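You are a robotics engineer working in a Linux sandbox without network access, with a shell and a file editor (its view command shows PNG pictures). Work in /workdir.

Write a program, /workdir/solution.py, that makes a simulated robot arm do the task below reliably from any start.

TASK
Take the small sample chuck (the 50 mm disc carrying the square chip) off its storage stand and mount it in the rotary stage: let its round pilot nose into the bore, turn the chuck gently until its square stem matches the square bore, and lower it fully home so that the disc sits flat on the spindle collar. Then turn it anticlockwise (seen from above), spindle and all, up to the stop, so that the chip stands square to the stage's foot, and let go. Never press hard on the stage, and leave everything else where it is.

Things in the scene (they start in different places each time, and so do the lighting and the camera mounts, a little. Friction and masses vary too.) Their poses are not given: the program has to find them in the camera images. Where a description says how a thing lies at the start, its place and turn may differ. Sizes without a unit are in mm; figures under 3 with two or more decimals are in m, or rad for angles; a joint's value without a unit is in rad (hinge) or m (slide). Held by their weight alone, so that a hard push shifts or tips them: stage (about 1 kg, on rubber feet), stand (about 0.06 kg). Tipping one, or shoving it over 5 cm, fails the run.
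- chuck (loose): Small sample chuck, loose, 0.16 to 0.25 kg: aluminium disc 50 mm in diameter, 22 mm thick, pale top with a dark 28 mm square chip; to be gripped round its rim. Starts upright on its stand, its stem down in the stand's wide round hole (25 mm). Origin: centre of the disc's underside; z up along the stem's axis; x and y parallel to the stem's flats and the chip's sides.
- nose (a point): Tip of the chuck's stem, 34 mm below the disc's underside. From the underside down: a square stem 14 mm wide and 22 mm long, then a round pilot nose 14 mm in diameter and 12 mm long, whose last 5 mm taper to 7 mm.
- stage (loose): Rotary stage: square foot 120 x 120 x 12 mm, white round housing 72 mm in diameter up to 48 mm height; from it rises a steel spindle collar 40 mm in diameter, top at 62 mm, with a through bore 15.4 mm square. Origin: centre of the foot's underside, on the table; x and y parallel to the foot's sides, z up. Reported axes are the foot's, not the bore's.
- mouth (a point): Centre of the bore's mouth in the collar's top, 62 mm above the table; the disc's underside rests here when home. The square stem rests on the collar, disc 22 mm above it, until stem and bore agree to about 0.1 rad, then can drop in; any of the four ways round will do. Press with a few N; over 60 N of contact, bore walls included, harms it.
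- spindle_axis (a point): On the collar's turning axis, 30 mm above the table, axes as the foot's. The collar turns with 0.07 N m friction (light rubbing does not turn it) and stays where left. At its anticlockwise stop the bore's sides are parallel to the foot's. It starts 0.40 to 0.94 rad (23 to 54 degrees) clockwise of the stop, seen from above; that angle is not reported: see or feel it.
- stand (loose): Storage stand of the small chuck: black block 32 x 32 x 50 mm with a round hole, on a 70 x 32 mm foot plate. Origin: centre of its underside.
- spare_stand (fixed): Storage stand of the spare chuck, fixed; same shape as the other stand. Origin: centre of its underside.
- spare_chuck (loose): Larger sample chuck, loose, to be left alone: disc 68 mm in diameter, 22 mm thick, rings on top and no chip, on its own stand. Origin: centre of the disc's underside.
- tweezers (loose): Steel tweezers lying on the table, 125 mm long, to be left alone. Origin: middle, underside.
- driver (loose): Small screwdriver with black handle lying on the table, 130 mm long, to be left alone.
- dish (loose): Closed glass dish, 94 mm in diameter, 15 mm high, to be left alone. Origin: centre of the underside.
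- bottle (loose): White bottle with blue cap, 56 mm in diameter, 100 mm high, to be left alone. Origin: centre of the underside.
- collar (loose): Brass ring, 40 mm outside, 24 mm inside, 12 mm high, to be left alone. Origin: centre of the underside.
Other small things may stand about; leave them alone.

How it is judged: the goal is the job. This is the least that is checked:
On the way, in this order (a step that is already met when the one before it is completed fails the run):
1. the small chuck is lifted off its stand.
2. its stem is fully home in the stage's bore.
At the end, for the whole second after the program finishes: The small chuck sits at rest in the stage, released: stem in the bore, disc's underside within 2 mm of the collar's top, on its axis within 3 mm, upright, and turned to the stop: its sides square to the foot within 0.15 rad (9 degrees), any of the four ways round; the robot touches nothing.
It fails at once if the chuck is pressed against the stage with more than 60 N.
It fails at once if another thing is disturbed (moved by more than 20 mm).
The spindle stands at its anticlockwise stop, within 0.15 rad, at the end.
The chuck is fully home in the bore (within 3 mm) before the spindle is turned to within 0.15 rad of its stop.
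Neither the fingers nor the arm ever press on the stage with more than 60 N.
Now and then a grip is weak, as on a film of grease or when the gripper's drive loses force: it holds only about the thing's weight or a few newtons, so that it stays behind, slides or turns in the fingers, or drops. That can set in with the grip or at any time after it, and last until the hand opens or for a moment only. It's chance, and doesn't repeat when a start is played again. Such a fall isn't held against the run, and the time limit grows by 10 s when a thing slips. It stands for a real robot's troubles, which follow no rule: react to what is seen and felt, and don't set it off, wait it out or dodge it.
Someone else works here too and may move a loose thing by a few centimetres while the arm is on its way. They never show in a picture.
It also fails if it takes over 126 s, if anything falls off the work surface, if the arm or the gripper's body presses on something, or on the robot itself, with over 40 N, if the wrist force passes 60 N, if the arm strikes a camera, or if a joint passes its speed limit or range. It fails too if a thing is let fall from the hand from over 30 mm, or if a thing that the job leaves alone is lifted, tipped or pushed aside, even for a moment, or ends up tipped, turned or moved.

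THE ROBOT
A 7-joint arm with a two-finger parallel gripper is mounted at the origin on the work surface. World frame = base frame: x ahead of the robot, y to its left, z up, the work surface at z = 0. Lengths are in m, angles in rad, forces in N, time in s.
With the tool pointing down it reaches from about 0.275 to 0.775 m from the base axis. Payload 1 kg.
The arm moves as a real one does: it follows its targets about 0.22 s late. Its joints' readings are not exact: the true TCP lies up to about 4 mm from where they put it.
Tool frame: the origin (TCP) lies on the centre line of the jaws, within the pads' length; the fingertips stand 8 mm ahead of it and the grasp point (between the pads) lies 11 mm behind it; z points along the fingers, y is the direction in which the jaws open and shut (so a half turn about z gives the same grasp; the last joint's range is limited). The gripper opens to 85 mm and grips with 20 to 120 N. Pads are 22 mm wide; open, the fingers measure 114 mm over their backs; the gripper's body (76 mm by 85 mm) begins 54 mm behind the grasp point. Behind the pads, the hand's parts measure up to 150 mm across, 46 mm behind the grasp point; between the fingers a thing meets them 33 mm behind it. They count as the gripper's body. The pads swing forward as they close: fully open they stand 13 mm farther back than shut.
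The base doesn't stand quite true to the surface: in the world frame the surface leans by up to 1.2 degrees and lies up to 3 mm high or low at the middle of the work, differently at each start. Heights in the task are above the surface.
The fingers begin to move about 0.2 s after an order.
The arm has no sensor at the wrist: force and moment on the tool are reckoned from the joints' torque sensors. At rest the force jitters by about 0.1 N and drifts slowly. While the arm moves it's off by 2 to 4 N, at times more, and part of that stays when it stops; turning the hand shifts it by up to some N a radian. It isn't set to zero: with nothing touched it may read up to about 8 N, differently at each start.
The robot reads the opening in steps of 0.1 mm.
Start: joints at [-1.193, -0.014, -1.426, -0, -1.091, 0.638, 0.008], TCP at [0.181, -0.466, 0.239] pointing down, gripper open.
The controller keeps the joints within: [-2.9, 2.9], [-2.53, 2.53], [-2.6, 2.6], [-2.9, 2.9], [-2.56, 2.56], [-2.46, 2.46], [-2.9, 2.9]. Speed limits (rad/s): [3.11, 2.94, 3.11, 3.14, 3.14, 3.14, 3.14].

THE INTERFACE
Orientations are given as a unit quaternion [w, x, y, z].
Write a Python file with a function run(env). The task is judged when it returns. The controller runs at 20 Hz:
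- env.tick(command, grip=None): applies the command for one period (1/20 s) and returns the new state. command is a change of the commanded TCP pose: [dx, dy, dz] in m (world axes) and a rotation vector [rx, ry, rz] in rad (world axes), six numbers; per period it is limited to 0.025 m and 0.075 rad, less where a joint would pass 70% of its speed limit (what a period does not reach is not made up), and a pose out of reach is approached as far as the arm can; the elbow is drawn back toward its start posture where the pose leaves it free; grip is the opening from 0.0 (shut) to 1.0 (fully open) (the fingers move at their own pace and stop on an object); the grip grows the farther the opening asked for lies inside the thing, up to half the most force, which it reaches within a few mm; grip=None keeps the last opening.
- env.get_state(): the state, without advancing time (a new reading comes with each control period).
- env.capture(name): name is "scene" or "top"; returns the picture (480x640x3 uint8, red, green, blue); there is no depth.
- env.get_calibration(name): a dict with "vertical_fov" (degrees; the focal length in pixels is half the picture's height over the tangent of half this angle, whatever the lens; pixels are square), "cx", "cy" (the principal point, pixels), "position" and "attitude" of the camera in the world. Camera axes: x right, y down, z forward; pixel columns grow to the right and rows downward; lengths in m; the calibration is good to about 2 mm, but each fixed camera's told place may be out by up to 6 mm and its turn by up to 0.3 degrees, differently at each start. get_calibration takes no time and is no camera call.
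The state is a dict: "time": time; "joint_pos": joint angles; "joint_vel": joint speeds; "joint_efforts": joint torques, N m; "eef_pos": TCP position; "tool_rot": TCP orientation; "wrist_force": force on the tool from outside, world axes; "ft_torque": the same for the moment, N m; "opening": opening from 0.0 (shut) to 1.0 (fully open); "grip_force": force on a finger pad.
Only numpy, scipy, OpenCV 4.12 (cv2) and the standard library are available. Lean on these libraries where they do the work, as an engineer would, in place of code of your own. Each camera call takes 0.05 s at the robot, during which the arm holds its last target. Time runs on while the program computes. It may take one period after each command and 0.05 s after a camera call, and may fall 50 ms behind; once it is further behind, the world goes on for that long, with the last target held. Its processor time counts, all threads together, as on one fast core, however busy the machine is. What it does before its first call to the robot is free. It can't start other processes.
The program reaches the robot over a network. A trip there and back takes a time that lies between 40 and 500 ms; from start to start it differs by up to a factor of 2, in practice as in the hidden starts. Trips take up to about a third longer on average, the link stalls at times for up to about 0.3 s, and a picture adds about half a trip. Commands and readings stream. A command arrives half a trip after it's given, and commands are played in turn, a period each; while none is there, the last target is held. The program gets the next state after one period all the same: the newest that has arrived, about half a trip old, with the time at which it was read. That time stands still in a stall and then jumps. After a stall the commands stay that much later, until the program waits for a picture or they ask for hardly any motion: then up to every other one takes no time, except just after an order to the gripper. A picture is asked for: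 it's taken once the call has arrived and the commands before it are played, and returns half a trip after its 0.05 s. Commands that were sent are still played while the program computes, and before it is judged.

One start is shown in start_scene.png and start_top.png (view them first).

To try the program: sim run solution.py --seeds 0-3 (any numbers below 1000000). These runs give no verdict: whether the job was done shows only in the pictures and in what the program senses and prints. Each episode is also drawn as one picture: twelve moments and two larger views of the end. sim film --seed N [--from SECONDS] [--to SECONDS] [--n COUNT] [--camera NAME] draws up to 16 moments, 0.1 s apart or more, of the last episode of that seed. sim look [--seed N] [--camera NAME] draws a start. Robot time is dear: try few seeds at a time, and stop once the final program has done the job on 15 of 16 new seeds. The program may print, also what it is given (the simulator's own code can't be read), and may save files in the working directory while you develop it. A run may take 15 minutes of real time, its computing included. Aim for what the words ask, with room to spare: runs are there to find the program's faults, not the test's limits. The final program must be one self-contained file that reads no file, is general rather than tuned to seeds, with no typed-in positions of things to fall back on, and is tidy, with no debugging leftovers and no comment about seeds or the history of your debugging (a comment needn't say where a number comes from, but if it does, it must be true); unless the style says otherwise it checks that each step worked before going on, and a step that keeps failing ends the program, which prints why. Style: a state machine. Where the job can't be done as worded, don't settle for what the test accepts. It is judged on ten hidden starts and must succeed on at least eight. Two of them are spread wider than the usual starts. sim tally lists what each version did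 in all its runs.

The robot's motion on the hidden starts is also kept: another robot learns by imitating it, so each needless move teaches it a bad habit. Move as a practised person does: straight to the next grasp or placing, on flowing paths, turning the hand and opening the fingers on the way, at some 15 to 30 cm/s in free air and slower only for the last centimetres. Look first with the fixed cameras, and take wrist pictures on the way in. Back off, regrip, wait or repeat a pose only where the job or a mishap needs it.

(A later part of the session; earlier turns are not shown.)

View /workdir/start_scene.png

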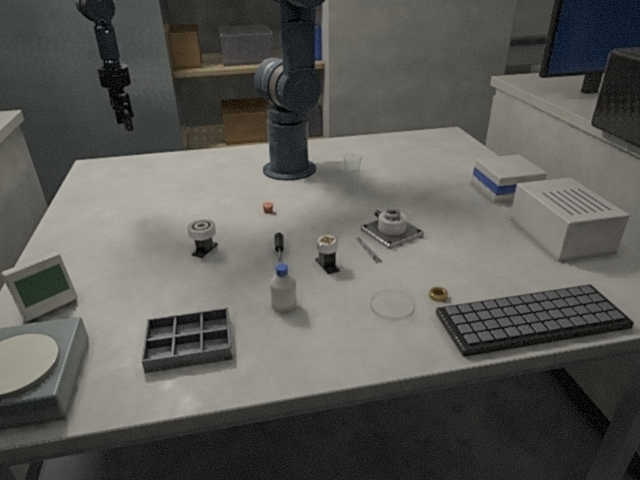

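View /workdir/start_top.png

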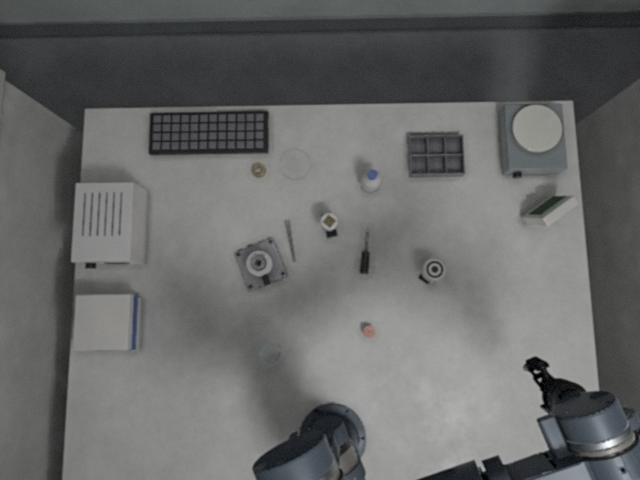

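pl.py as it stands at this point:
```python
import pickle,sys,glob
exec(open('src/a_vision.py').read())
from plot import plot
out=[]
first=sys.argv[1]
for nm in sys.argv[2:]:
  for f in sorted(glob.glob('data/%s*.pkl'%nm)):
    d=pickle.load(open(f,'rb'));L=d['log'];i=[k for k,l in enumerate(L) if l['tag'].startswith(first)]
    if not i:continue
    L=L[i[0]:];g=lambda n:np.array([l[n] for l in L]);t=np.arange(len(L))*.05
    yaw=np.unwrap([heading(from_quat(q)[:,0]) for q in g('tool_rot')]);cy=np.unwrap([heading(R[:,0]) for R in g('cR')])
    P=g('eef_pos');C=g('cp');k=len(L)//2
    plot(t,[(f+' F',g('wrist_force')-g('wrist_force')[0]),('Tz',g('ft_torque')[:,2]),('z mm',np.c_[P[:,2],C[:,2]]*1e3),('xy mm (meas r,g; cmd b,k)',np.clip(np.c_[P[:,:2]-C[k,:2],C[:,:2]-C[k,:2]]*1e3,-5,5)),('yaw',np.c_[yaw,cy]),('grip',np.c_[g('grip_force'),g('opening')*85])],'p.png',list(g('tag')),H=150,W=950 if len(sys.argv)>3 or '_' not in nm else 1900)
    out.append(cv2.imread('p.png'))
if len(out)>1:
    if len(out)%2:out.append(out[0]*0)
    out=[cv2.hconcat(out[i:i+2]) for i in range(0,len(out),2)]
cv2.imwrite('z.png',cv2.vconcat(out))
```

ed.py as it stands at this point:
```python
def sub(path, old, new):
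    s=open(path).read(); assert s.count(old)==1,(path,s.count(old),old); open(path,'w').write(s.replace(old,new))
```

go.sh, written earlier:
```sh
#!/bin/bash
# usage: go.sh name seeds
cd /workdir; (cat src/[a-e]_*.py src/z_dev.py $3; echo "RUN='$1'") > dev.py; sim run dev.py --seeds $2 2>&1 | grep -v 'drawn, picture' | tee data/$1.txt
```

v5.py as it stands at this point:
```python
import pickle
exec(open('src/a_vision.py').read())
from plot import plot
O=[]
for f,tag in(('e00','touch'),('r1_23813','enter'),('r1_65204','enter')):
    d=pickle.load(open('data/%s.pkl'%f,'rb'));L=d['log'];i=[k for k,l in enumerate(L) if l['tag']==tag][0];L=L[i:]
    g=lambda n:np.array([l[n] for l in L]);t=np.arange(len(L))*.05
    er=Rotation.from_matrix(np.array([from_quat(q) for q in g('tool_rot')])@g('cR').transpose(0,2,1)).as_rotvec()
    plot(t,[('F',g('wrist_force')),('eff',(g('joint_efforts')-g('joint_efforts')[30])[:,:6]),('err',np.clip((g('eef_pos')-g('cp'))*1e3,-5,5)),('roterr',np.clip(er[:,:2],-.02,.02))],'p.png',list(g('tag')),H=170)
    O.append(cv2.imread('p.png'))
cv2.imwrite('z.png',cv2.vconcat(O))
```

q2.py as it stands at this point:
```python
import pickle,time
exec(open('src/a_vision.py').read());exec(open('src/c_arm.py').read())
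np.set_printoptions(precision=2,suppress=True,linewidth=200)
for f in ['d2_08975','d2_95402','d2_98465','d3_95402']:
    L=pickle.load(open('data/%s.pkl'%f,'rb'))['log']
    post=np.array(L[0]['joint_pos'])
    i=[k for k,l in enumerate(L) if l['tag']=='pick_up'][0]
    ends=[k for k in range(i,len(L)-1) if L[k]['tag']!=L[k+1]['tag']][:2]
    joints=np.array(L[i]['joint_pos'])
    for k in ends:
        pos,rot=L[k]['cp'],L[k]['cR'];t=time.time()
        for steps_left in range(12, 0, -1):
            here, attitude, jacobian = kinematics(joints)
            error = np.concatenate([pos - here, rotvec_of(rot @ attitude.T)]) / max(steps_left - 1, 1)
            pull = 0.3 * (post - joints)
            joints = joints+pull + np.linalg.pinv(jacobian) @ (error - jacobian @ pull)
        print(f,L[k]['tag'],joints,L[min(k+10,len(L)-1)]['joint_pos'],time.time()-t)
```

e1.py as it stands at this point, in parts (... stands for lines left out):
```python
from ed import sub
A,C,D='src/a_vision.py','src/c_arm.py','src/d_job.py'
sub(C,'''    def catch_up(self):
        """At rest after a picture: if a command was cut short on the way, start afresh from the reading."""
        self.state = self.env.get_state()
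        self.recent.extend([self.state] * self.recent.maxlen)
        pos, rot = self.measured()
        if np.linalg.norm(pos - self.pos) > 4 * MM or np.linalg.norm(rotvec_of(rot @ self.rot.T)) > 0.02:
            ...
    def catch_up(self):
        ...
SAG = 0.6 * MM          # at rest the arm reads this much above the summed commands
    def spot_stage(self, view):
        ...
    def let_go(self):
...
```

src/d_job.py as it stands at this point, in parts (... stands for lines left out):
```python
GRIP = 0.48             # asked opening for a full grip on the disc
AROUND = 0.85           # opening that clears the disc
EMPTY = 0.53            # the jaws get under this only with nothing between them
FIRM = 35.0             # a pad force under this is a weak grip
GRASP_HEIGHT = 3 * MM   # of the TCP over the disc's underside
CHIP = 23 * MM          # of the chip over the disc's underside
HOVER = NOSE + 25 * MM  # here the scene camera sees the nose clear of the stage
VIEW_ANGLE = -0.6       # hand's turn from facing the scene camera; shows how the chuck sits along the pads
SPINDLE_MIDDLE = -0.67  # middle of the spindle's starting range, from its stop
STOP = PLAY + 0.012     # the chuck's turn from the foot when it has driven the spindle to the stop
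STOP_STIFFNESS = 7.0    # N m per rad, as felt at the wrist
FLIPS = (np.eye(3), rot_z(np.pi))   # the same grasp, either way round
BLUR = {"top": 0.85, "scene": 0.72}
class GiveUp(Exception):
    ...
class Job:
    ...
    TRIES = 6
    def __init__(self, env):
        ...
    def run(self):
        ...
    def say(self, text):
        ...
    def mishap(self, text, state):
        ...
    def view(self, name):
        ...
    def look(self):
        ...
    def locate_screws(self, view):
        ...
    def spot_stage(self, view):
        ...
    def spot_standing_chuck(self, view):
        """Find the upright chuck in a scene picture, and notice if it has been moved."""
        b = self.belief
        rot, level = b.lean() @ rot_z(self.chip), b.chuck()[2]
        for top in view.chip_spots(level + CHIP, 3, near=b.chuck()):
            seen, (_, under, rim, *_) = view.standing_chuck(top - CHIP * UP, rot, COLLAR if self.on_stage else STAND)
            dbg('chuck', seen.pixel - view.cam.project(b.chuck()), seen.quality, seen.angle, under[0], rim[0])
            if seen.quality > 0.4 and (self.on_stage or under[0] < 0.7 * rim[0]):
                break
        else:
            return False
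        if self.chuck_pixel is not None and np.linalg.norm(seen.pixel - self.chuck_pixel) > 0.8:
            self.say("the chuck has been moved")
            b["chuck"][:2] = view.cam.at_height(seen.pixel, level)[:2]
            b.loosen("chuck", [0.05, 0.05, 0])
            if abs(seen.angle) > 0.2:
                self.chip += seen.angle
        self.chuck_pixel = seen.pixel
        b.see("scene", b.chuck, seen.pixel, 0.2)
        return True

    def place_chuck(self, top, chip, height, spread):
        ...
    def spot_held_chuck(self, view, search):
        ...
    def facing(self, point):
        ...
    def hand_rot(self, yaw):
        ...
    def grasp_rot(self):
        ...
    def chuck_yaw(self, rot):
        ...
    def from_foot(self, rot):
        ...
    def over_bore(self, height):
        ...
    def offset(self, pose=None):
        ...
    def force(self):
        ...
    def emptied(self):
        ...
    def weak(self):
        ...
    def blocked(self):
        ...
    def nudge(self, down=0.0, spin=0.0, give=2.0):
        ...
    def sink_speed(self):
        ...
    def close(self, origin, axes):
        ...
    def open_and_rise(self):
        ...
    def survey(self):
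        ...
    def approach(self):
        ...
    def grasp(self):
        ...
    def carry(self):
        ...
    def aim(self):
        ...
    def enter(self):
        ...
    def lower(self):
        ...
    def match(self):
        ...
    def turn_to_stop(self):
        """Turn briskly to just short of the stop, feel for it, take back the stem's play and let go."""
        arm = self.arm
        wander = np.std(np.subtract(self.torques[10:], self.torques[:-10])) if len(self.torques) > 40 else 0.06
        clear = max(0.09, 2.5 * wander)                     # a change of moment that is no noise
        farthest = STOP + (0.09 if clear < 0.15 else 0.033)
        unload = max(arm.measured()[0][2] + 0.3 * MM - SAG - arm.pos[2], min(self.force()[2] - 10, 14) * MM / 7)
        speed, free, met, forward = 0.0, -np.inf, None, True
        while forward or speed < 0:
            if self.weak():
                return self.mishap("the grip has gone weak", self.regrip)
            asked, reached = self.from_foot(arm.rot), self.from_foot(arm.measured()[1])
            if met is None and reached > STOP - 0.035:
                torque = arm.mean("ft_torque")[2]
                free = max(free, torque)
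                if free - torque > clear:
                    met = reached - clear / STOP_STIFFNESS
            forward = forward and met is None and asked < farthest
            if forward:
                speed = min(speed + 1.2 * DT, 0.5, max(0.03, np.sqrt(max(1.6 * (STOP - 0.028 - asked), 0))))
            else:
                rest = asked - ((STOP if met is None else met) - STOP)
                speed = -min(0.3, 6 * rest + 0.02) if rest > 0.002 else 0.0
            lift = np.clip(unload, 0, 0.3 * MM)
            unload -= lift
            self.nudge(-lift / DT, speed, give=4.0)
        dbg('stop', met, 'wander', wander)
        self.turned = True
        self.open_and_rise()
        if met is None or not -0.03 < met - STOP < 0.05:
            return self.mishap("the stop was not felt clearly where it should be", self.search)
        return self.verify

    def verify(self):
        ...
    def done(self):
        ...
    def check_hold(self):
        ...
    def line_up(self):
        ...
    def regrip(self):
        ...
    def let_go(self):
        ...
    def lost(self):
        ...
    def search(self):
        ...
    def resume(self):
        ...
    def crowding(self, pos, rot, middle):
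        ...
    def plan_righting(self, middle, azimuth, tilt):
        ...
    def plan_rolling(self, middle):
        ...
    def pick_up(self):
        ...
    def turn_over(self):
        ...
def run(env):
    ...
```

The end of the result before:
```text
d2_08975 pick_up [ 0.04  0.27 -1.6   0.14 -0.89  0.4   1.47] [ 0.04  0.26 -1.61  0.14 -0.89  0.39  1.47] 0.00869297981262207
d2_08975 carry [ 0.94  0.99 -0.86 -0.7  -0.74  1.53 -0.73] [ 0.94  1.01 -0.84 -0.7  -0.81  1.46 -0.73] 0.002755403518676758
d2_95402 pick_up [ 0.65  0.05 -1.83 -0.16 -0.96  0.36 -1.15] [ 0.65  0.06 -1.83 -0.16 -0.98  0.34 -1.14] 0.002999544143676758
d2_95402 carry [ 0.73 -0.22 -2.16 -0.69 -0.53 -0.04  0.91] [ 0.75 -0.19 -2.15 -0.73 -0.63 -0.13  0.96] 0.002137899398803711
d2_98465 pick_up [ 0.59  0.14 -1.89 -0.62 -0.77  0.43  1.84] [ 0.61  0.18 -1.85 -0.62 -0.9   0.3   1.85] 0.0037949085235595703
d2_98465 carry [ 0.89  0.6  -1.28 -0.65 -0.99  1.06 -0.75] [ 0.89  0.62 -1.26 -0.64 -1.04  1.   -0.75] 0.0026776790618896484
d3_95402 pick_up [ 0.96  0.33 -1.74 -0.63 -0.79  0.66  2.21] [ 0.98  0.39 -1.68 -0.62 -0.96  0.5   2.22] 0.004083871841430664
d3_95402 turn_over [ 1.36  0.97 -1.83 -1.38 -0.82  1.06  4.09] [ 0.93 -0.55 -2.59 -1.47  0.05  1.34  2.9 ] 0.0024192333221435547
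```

```bash
cd /workdir && ./go.sh r6 30-33
```

```text
seed 30: ran (29.77 s, 0.47 s of it while the program computed)
  peaks (forces smoothed over 0.04 s; joint_speed as a share of its limit): {'wrist_N': 22.18, 'joint_speed': 0.35}
  printed:
    name r6_90714
       0.0 s  survey
              tophand [1.23 1.49] 0.868 spindle -0.420 foot 0.142 chip 1.196 at [0.63 0.08] [0.49 0.27]
              stage [2.81 3.06] 0.723 0.636 -0.001
              chuck [0.99 0.88] 0.876 0.034 39.766 118.969
       1.3 s  approach
              hand [-0.29  0.36] 0.834 rest [ 0.22 -0.3   0.87]
              chuck [0.19 0.24] 0.883 0.063 40.674 124.117
       5.9 s  grasp
              held [-0.46 -0.    4.61] table [-0.84  0.32 -0.63] alpha 0.597
       8.0 s  carry
      10.8 s  aim
              hand [ 0.25 -0.02] 0.850 rest [ 0.12 -0.24  0.93]
              heldseen [-0.05 -0.08] 0.877
              stage [0.14 0.09] 0.731 0.638 0.010
              held [-0.66  0.    4.63] table [-0.85  0.34 -0.67]
      11.9 s  enter
              inbore [-0.18 -0.06 26.56] [-1.21  1.36  0.64]
      15.5 s  lower
              blocked [ 0.08 -0.15 21.54] [-3.53  3.79  3.98]
              blocked [-1.06  1.76 -0.07] [ 3.61 -0.98  3.85]
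      21.7 s  turn_to_stop
              stop 0.094 wander 0.068
      27.0 s  verify
              hand [-0.09  0.86] 0.923 rest [-0.04 -0.25  0.43]
              final [ 0.12 -0.09] 0.717 0.056
      28.2 s  done
seed 31: ran (28.55 s, 0.62 s of it while the program computed)
  peaks (forces smoothed over 0.04 s; joint_speed as a share of its limit): {'wrist_N': 27.32, 'joint_speed': 0.2}; upsets: ['stage was moved 18 mm at 4.4 s']
  printed:
    name r6_95050
       0.0 s  survey
              tophand [ 0.09 -2.67] 0.866 spindle -0.910 foot 0.477 chip -0.062 at [ 0.55 -0.04] [ 0.59 -0.26]
              stage [-2.55 -1.59] 0.773 0.624 0.013
              chuck [-1.6  -2.08] 0.960 0.017 54.977 107.122
       1.1 s  approach
              hand [-0.48  1.46] 0.920 rest [ 0.21 -0.4   1.  ]
              chuck [-0.03 -0.14] 0.960 0.013 58.631 113.993
       5.0 s  grasp
              held [-0.6   0.    4.68] table [3.11 0.   0.41] alpha 0.000
       6.9 s  carry
       8.9 s  aim
              hand [ 0.05 -0.26] 0.918 rest [-0.23  0.45  0.76]
              heldseen [0.83 0.21] 0.858
              stage [ 8.03 -1.08] 0.726 0.612 0.006
       9.9 s  the stage has been moved
              held [-2.64 -0.1   6.43] table [ 2.03 -0.02  0.4 ]
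       9.9 s  enter
              inbore [-0.04  0.08 27.  ] [1.09 2.77 0.67]
      13.4 s  lower
              blocked [ 0.43 -0.17 22.7 ] [-0.57  4.61  7.86]
      14.7 s  the stem rests on the collar
      14.7 s  check_hold
              hand [-0.13 -0.12] 0.925 rest [ 0.3  -0.82  1.77]
              heldseen [-0.08  0.38] 0.808
              check [ 0.54 -0.3  22.26] 0.603 [0. 0. 0.]
      15.7 s  match
              matched 0.041
      16.6 s  lower
              blocked [0.13 1.02 1.19] [-1.59 -3.8   4.36]
      19.9 s  turn_to_stop
              stop 0.109 wander 0.062
      25.9 s  verify
              hand [-0.07  0.32] 0.893 rest [ 0.   -0.13  0.28]
              final [-0.21 -0.05] 0.796 0.055
      26.9 s  done
seed 32: ran (28.73 s, 0.47 s of it while the program computed)
  peaks (forces smoothed over 0.04 s; joint_speed as a share of its limit): {'wrist_N': 28.07, 'joint_speed': 0.42}
  printed:
    name r6_79663
       0.0 s  survey
              tophand [-2.51  0.65] 0.885 spindle -0.436 foot 0.065 chip 1.071 at [ 0.45 -0.14] [0.64 0.26]
              stage [-3.2  -1.57] 0.655 0.637 -0.028
              chuck [-1.63 -1.73] 0.855 -0.047 35.168 128.781
       1.3 s  approach
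              hand [ 0.87 -0.47] 0.921 rest [ 0.21 -0.38  0.88]
              chuck [-0.04 -0.27] 0.845 -0.037 35.283 129.864
       5.1 s  grasp
              held [-0.27 -0.    4.39] table [ 1.23 -0.05 -0.15] alpha 0.290
       7.3 s  carry
      10.1 s  aim
              hand [0.08 0.51] 0.808 rest [ 0.04 -0.43  0.87]
              heldseen [-0.52  0.36] 0.874
              stage [-0.2  -0.02] 0.571 0.629 -0.024
              held [0.47 0.02 4.49] table [ 1.53  0.02 -0.02]
      11.2 s  enter
              inbore [-0.24 -0.22 27.  ] [-1.33  0.4   0.03]
      14.9 s  lower
              blocked [ 0.01 -0.16  2.24] [-3.04 -1.27  8.43]
      20.5 s  turn_to_stop
              stop 0.101 wander 0.048
      25.9 s  verify
              hand [0.22 0.83] 0.931 rest [-0.05 -0.66  0.39]
              final [ 0.15 -0.43] 0.813 -0.030
      27.1 s  done
seed 33: ran (24.94 s, 0.49 s of it while the program computed)
  peaks (forces smoothed over 0.04 s; joint_speed as a share of its limit): {'wrist_N': 33.39, 'joint_speed': 0.23}; upsets: ['stage was moved 18 mm at 8.5 s']
  printed:
    name r6_52769
       0.0 s  survey
              tophand [1.02 1.12] 0.857 spindle -0.545 foot 5.833 chip 1.350 at [ 0.42 -0.02] [ 0.58 -0.27]
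              stage [-0.4  -0.39] 0.509 0.636 -0.002
              chuck [-0.11 -1.09] 0.942 0.014 55.226 117.519
       1.1 s  approach
              hand [0.57 1.  ] 0.939 rest [ 0.24 -0.37  0.91]
              chuck [ 0.03 -0.1 ] 0.943 -0.050 52.985 114.990
       4.8 s  grasp
              held [-0.42 -0.    4.5 ] table [ 2.24 -0.31  0.27] alpha 0.253
       6.6 s  carry
       8.9 s  aim
              hand [-0.07  0.26] 0.822 rest [-0.14  0.04  0.92]
              heldseen [ 0.9  -0.33] 0.851
              stage [1.63 4.16] 0.454 0.646 -0.009
       9.9 s  the stage has been moved
              held [-2.77 -0.05  5.13] table [ 1.81 -0.29  0.28]
       9.9 s  enter
              inbore [ 0.76 -0.01 26.28] [3.99 3.89 2.15]
      13.2 s  lower
              blocked [1.37 0.99 1.46] [-4.64  1.64 10.72]
      17.7 s  turn_to_stop
              stop 0.088 wander 0.022
      22.5 s  verify
              hand [-0.22  0.57] 0.907 rest [0.03 0.03 0.25]
              final [0.3  0.01] 0.716 -0.030
      23.4 s  done
4 run
```

```bash
cd /workdir && python3 pl.py enter r6; ls -t pics | head
```

View /workdir/z.png

```text
film_42_33.png
film_42_32.png
film_42_31.png
film_42_30.png
part_1_22.png
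film_38_22.png
film_38_21.png
film_36_22.png
film_36_21.png
film_36_20.png
```

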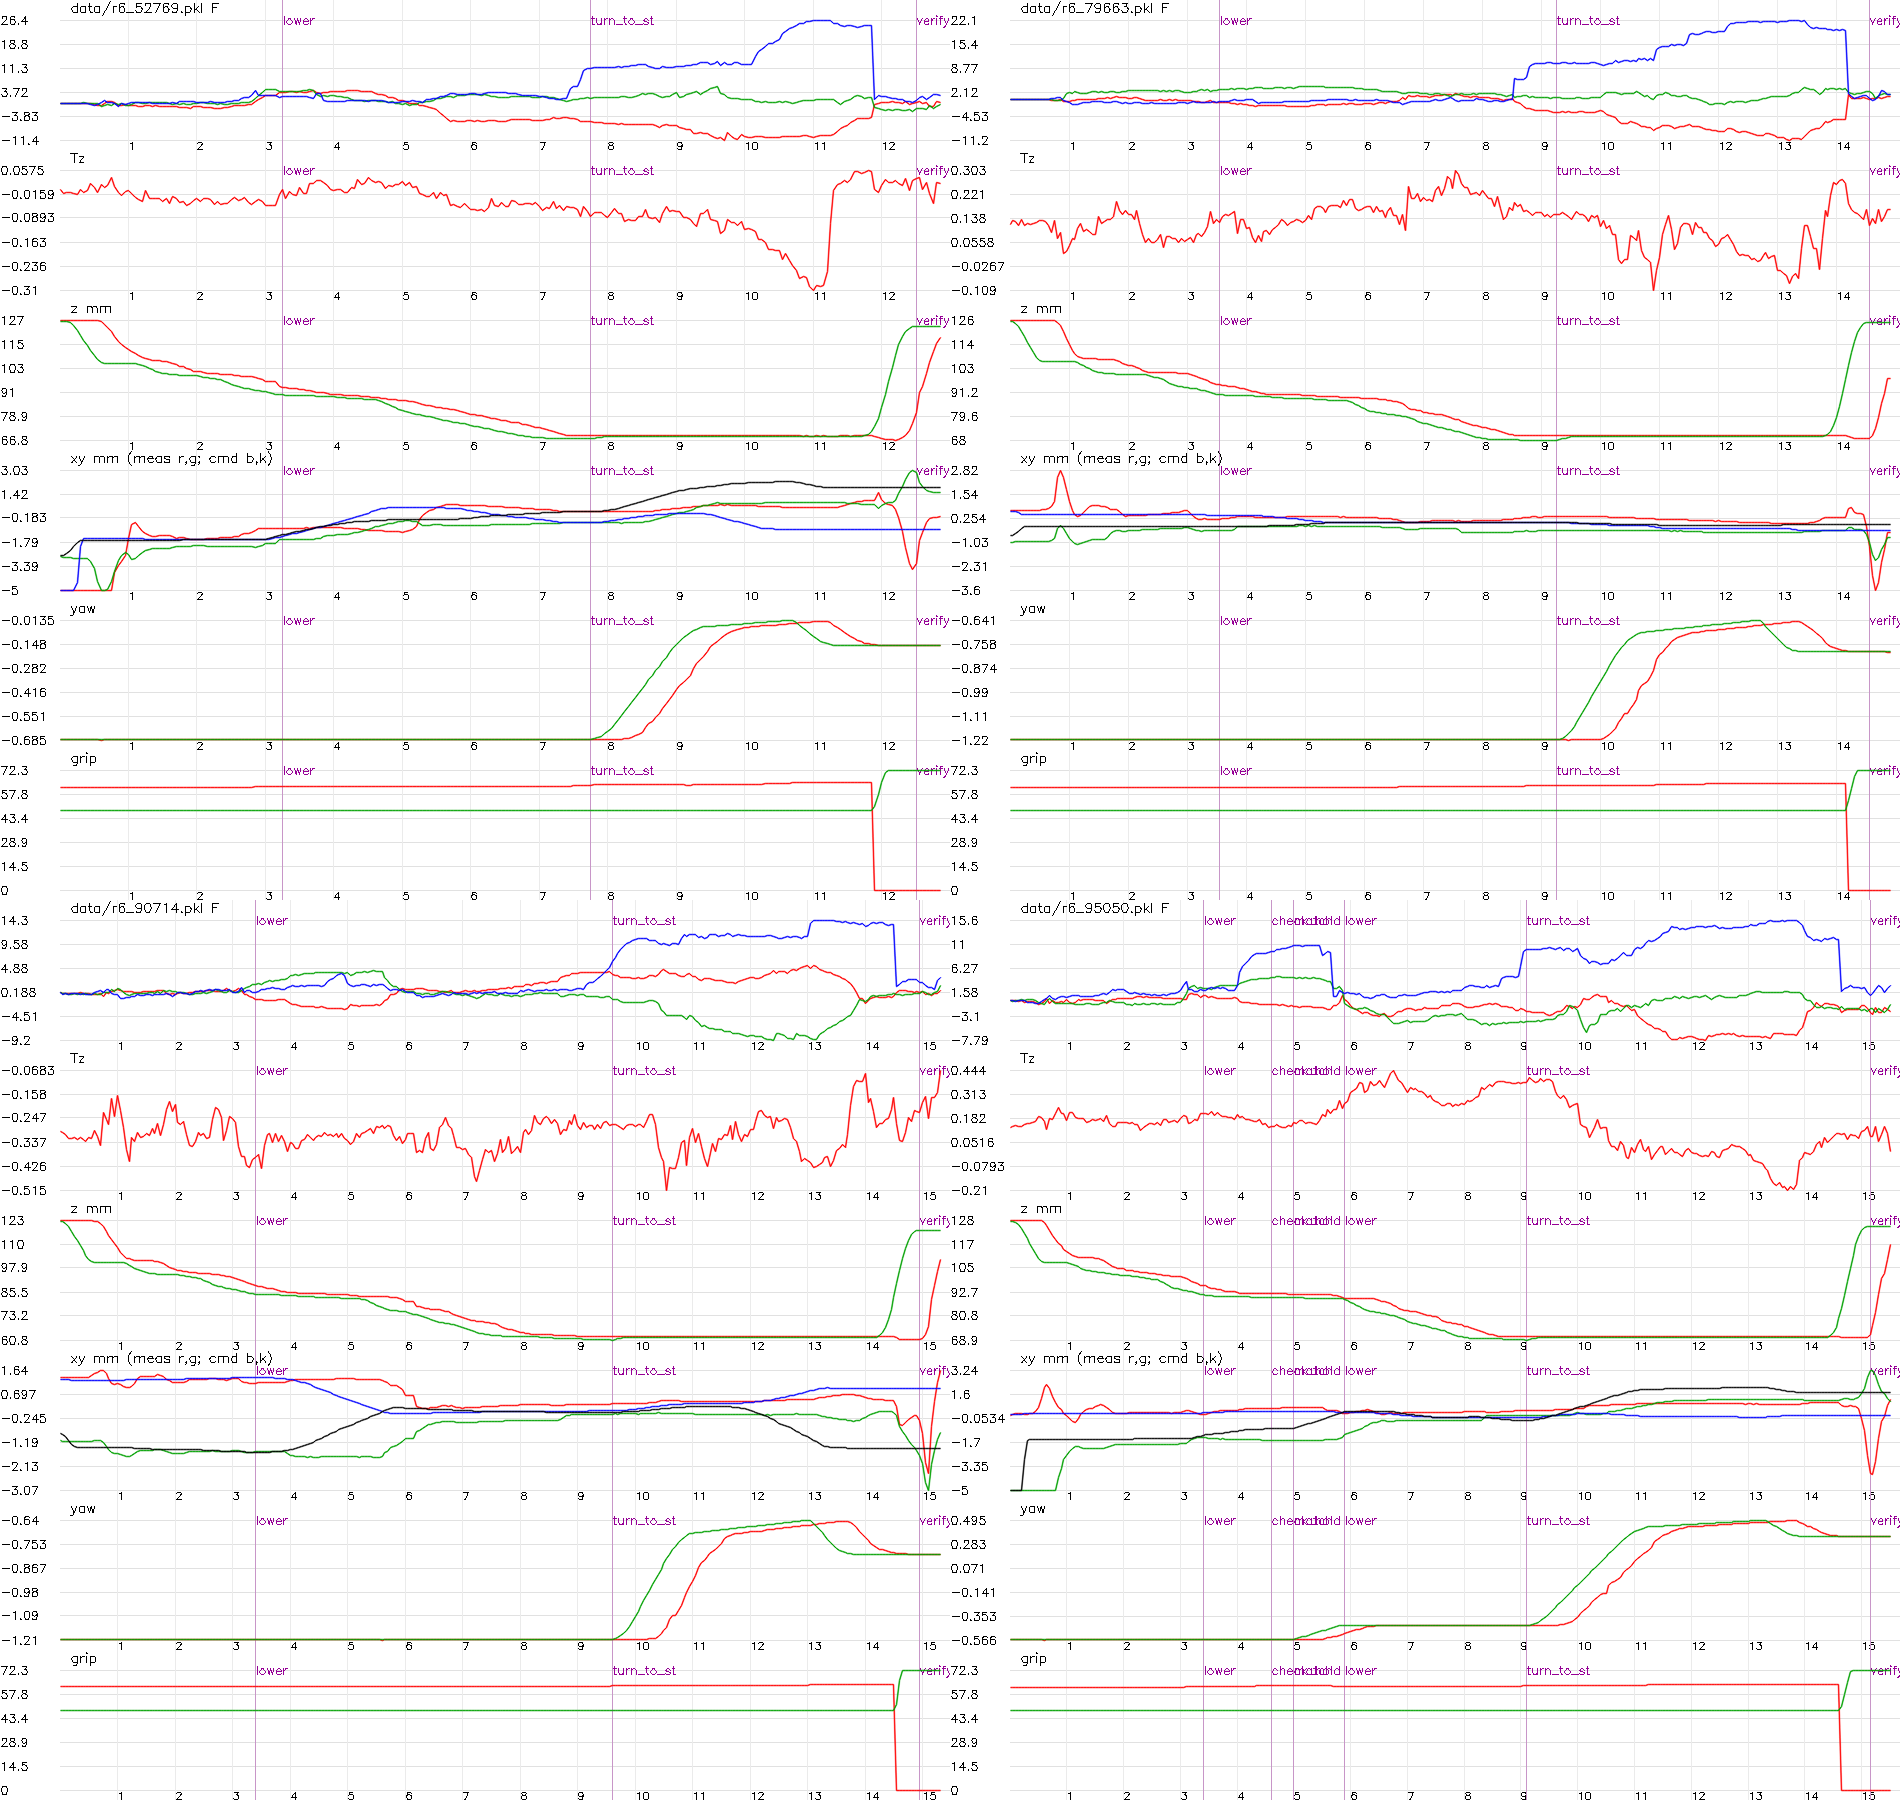

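View /workdir/pics/film_42_31.png

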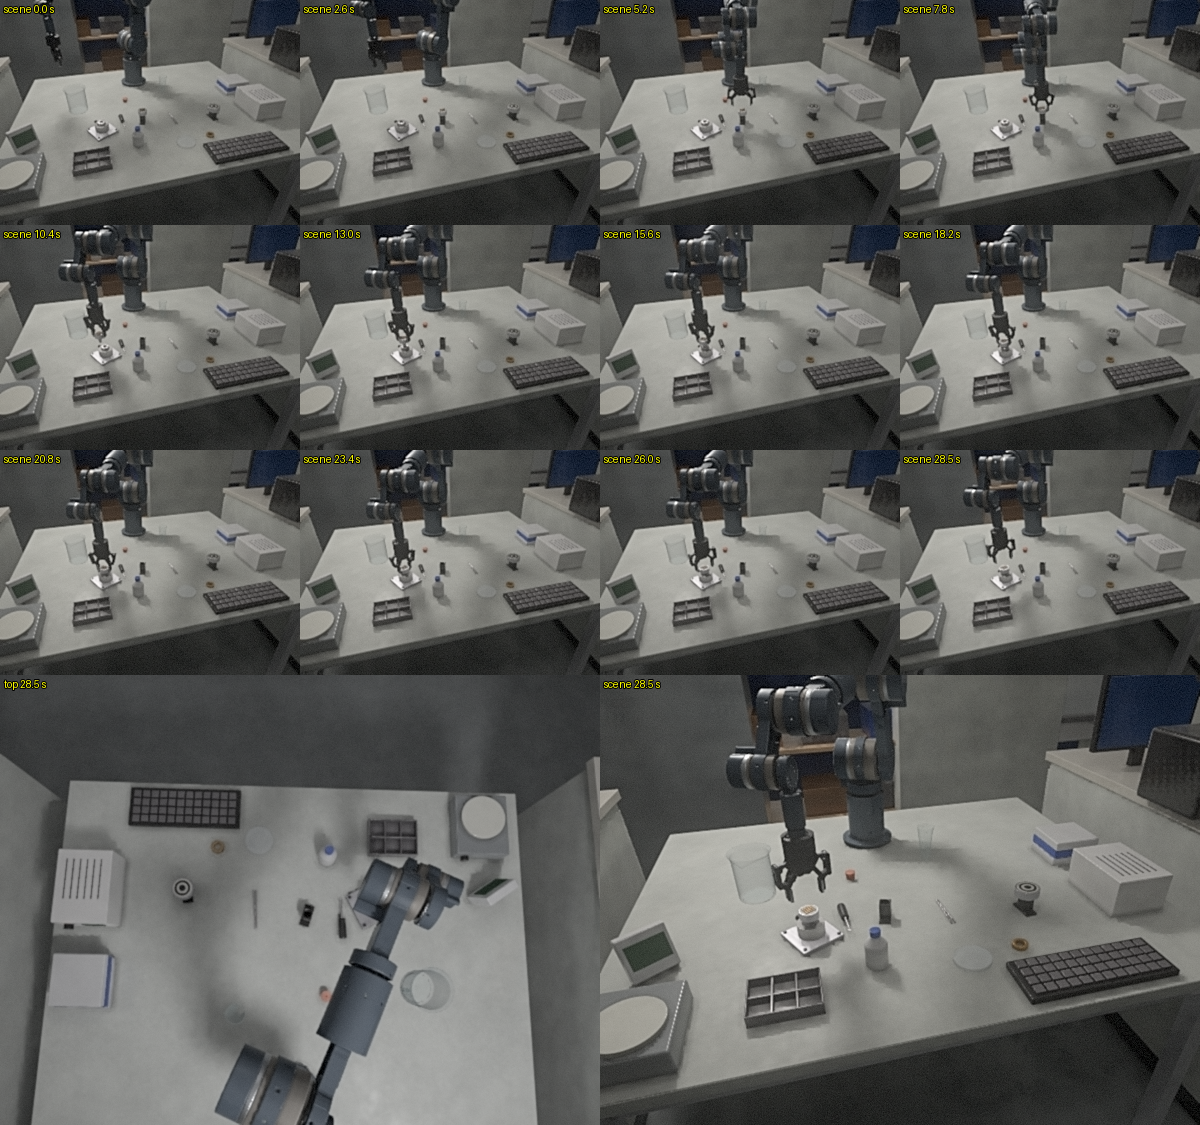

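View /workdir/scene_all.png

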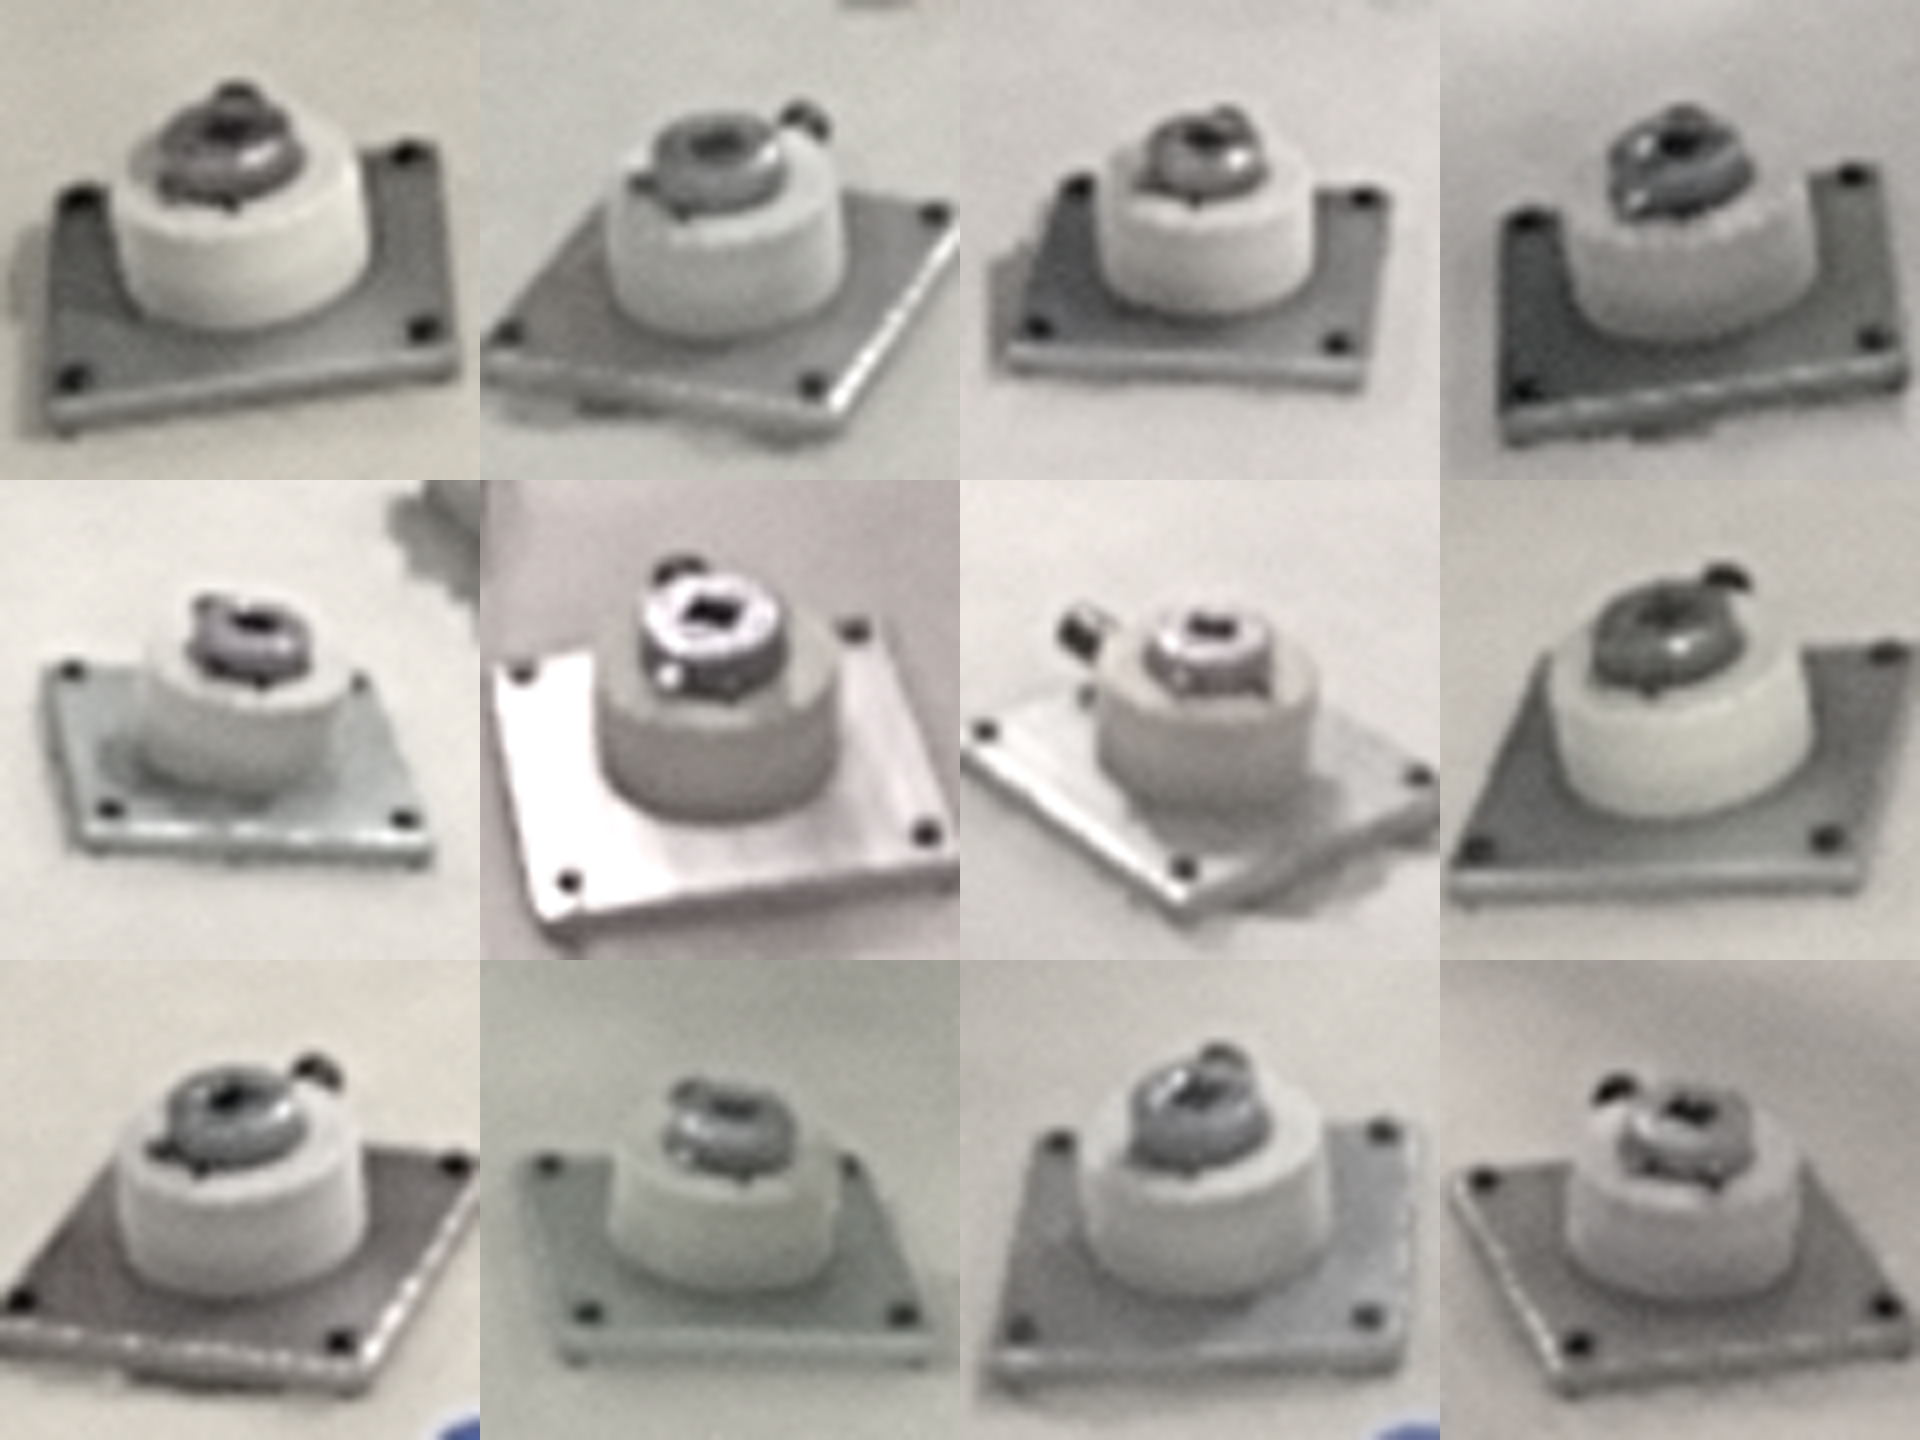

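```bash
cd /workdir && cat > q3.py <<'EOF'
import pickle,glob,cv2,numpy as np
seen={}
for f in sorted(glob.glob('data/[dr][1-6]_*.pkl')):
    d=pickle.load(open(f,'rb'))
    ims=[p[2] for p in d['pics'] if p[1]=='top']
    if ims:seen.setdefault(f[-9:-4],ims[0][110:440,70:570,::-1])
T=list(seen.values())[:20]
while len(T)%4:T.append(T[0]*0)
cv2.imwrite('z.png',cv2.vconcat([cv2.hconcat(T[i:i+4]) for i in range(0,len(T),4)]))
EOF
python3 q3.py
```

View /workdir/z.png

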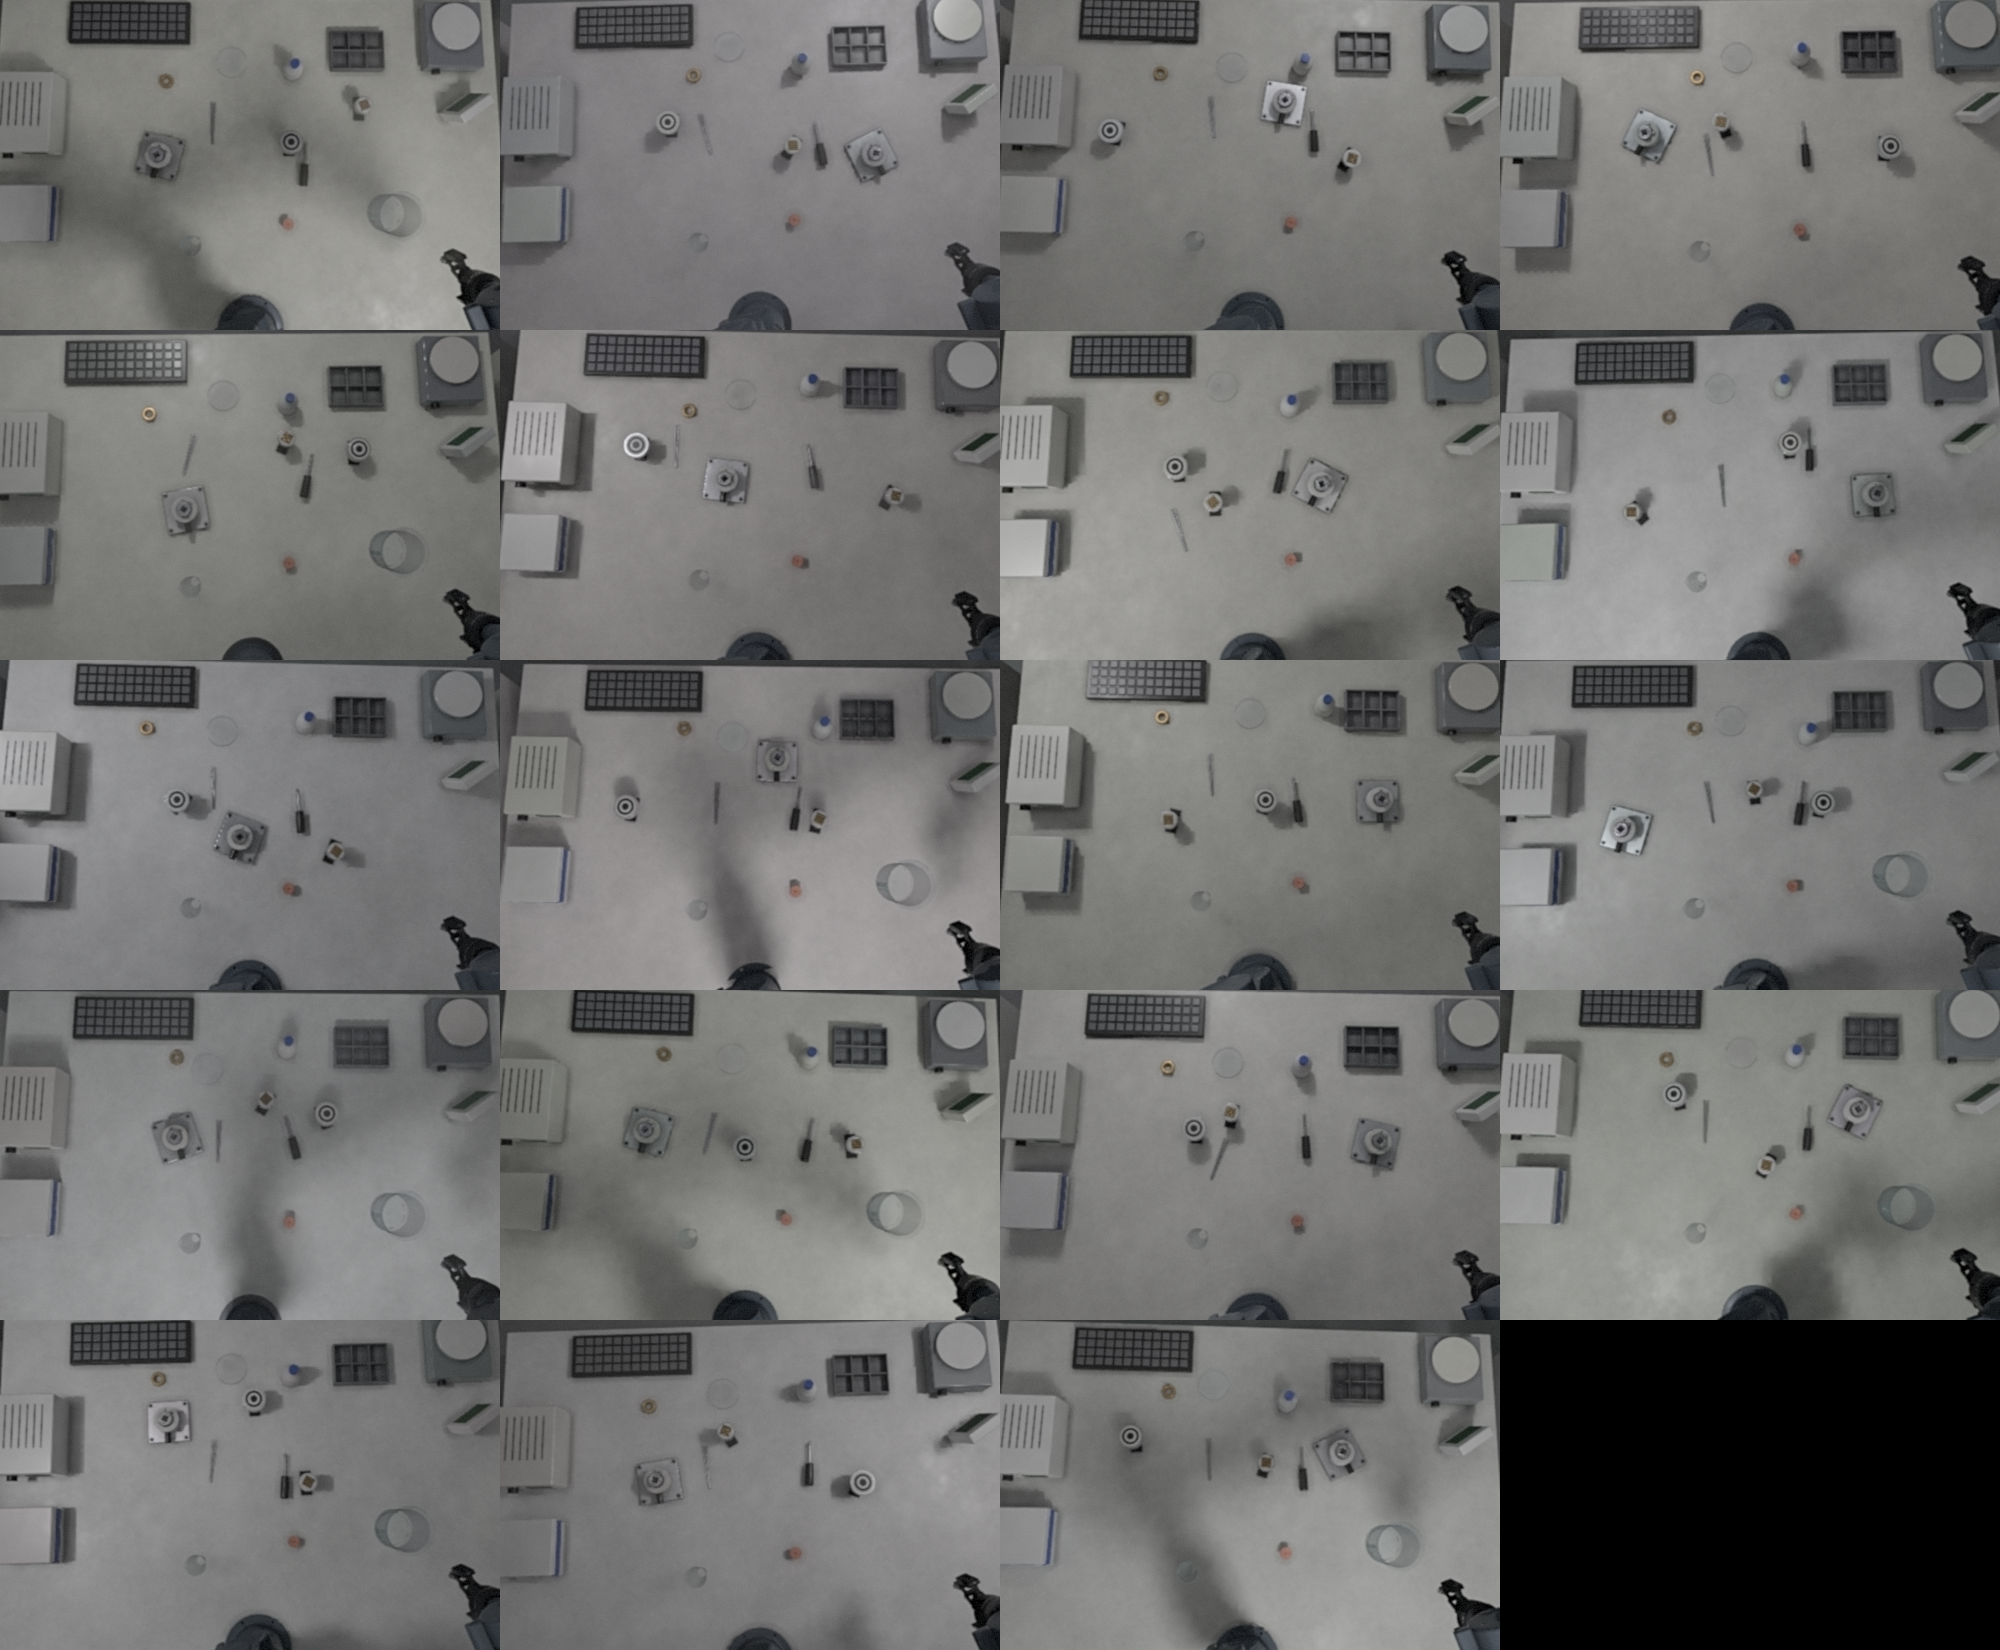

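```bash
cd /workdir && cat > e3.py <<'EOF'
from ed import sub
A,C,D='src/a_vision.py','src/c_arm.py','src/d_job.py'
sub(D,'''        for top in view.chip_spots(level + CHIP, 3, near=b.chuck()):
''','''        untouched = self.held_rot is None
        for top in [*view.chip_spots(level + CHIP, 3, near=b.chuck()), *[b.chuck(CHIP)] * untouched]:
''')
sub(D,'''            if seen.quality > 0.4 and (self.on_stage or under[0] < 0.7 * rim[0]):
                break
''','''            in_place = untouched and seen.quality > 0.65 and np.linalg.norm(seen.pixel - view.cam.project(b.chuck())) < 4
            if in_place or seen.quality > 0.4 and (self.on_stage or under[0] < 0.7 * rim[0]):
                break
''')
sub(D,'''        unload = max(arm.measured()[0][2] + 0.3 * MM - SAG - arm.pos[2], min(self.force()[2] - 10, 14) * MM / 7)
''','''        seat = arm.measured()[0][2]
''')
sub(D,'''            lift = np.clip(unload, 0, 0.3 * MM)
            unload -= lift
            self.nudge(-lift / DT, speed, give=4.0)
''','''            above = arm.pos[2] - seat                       # ease off the collar until it carries only a few N
            lift = 6 * MM if above < 0.2 * MM else 1 * MM if above < 1.5 * MM and self.force()[2] > 6 else 0.0
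            self.nudge(-lift, speed, give=4.0)
''')
EOF
python3 e3.py; sim look --help | head -20; time sim look --seed 200 --camera top
```

```text
usage: sim look [-h] [--seed SEED] [--camera CAMERA]

options:
  -h, --help       show this help message and exit
  --seed SEED
  --camera CAMERA
picture: /workdir/pics/look_4.png

real	0m2.170s
user	0m0.023s
sys	0m0.010s
```

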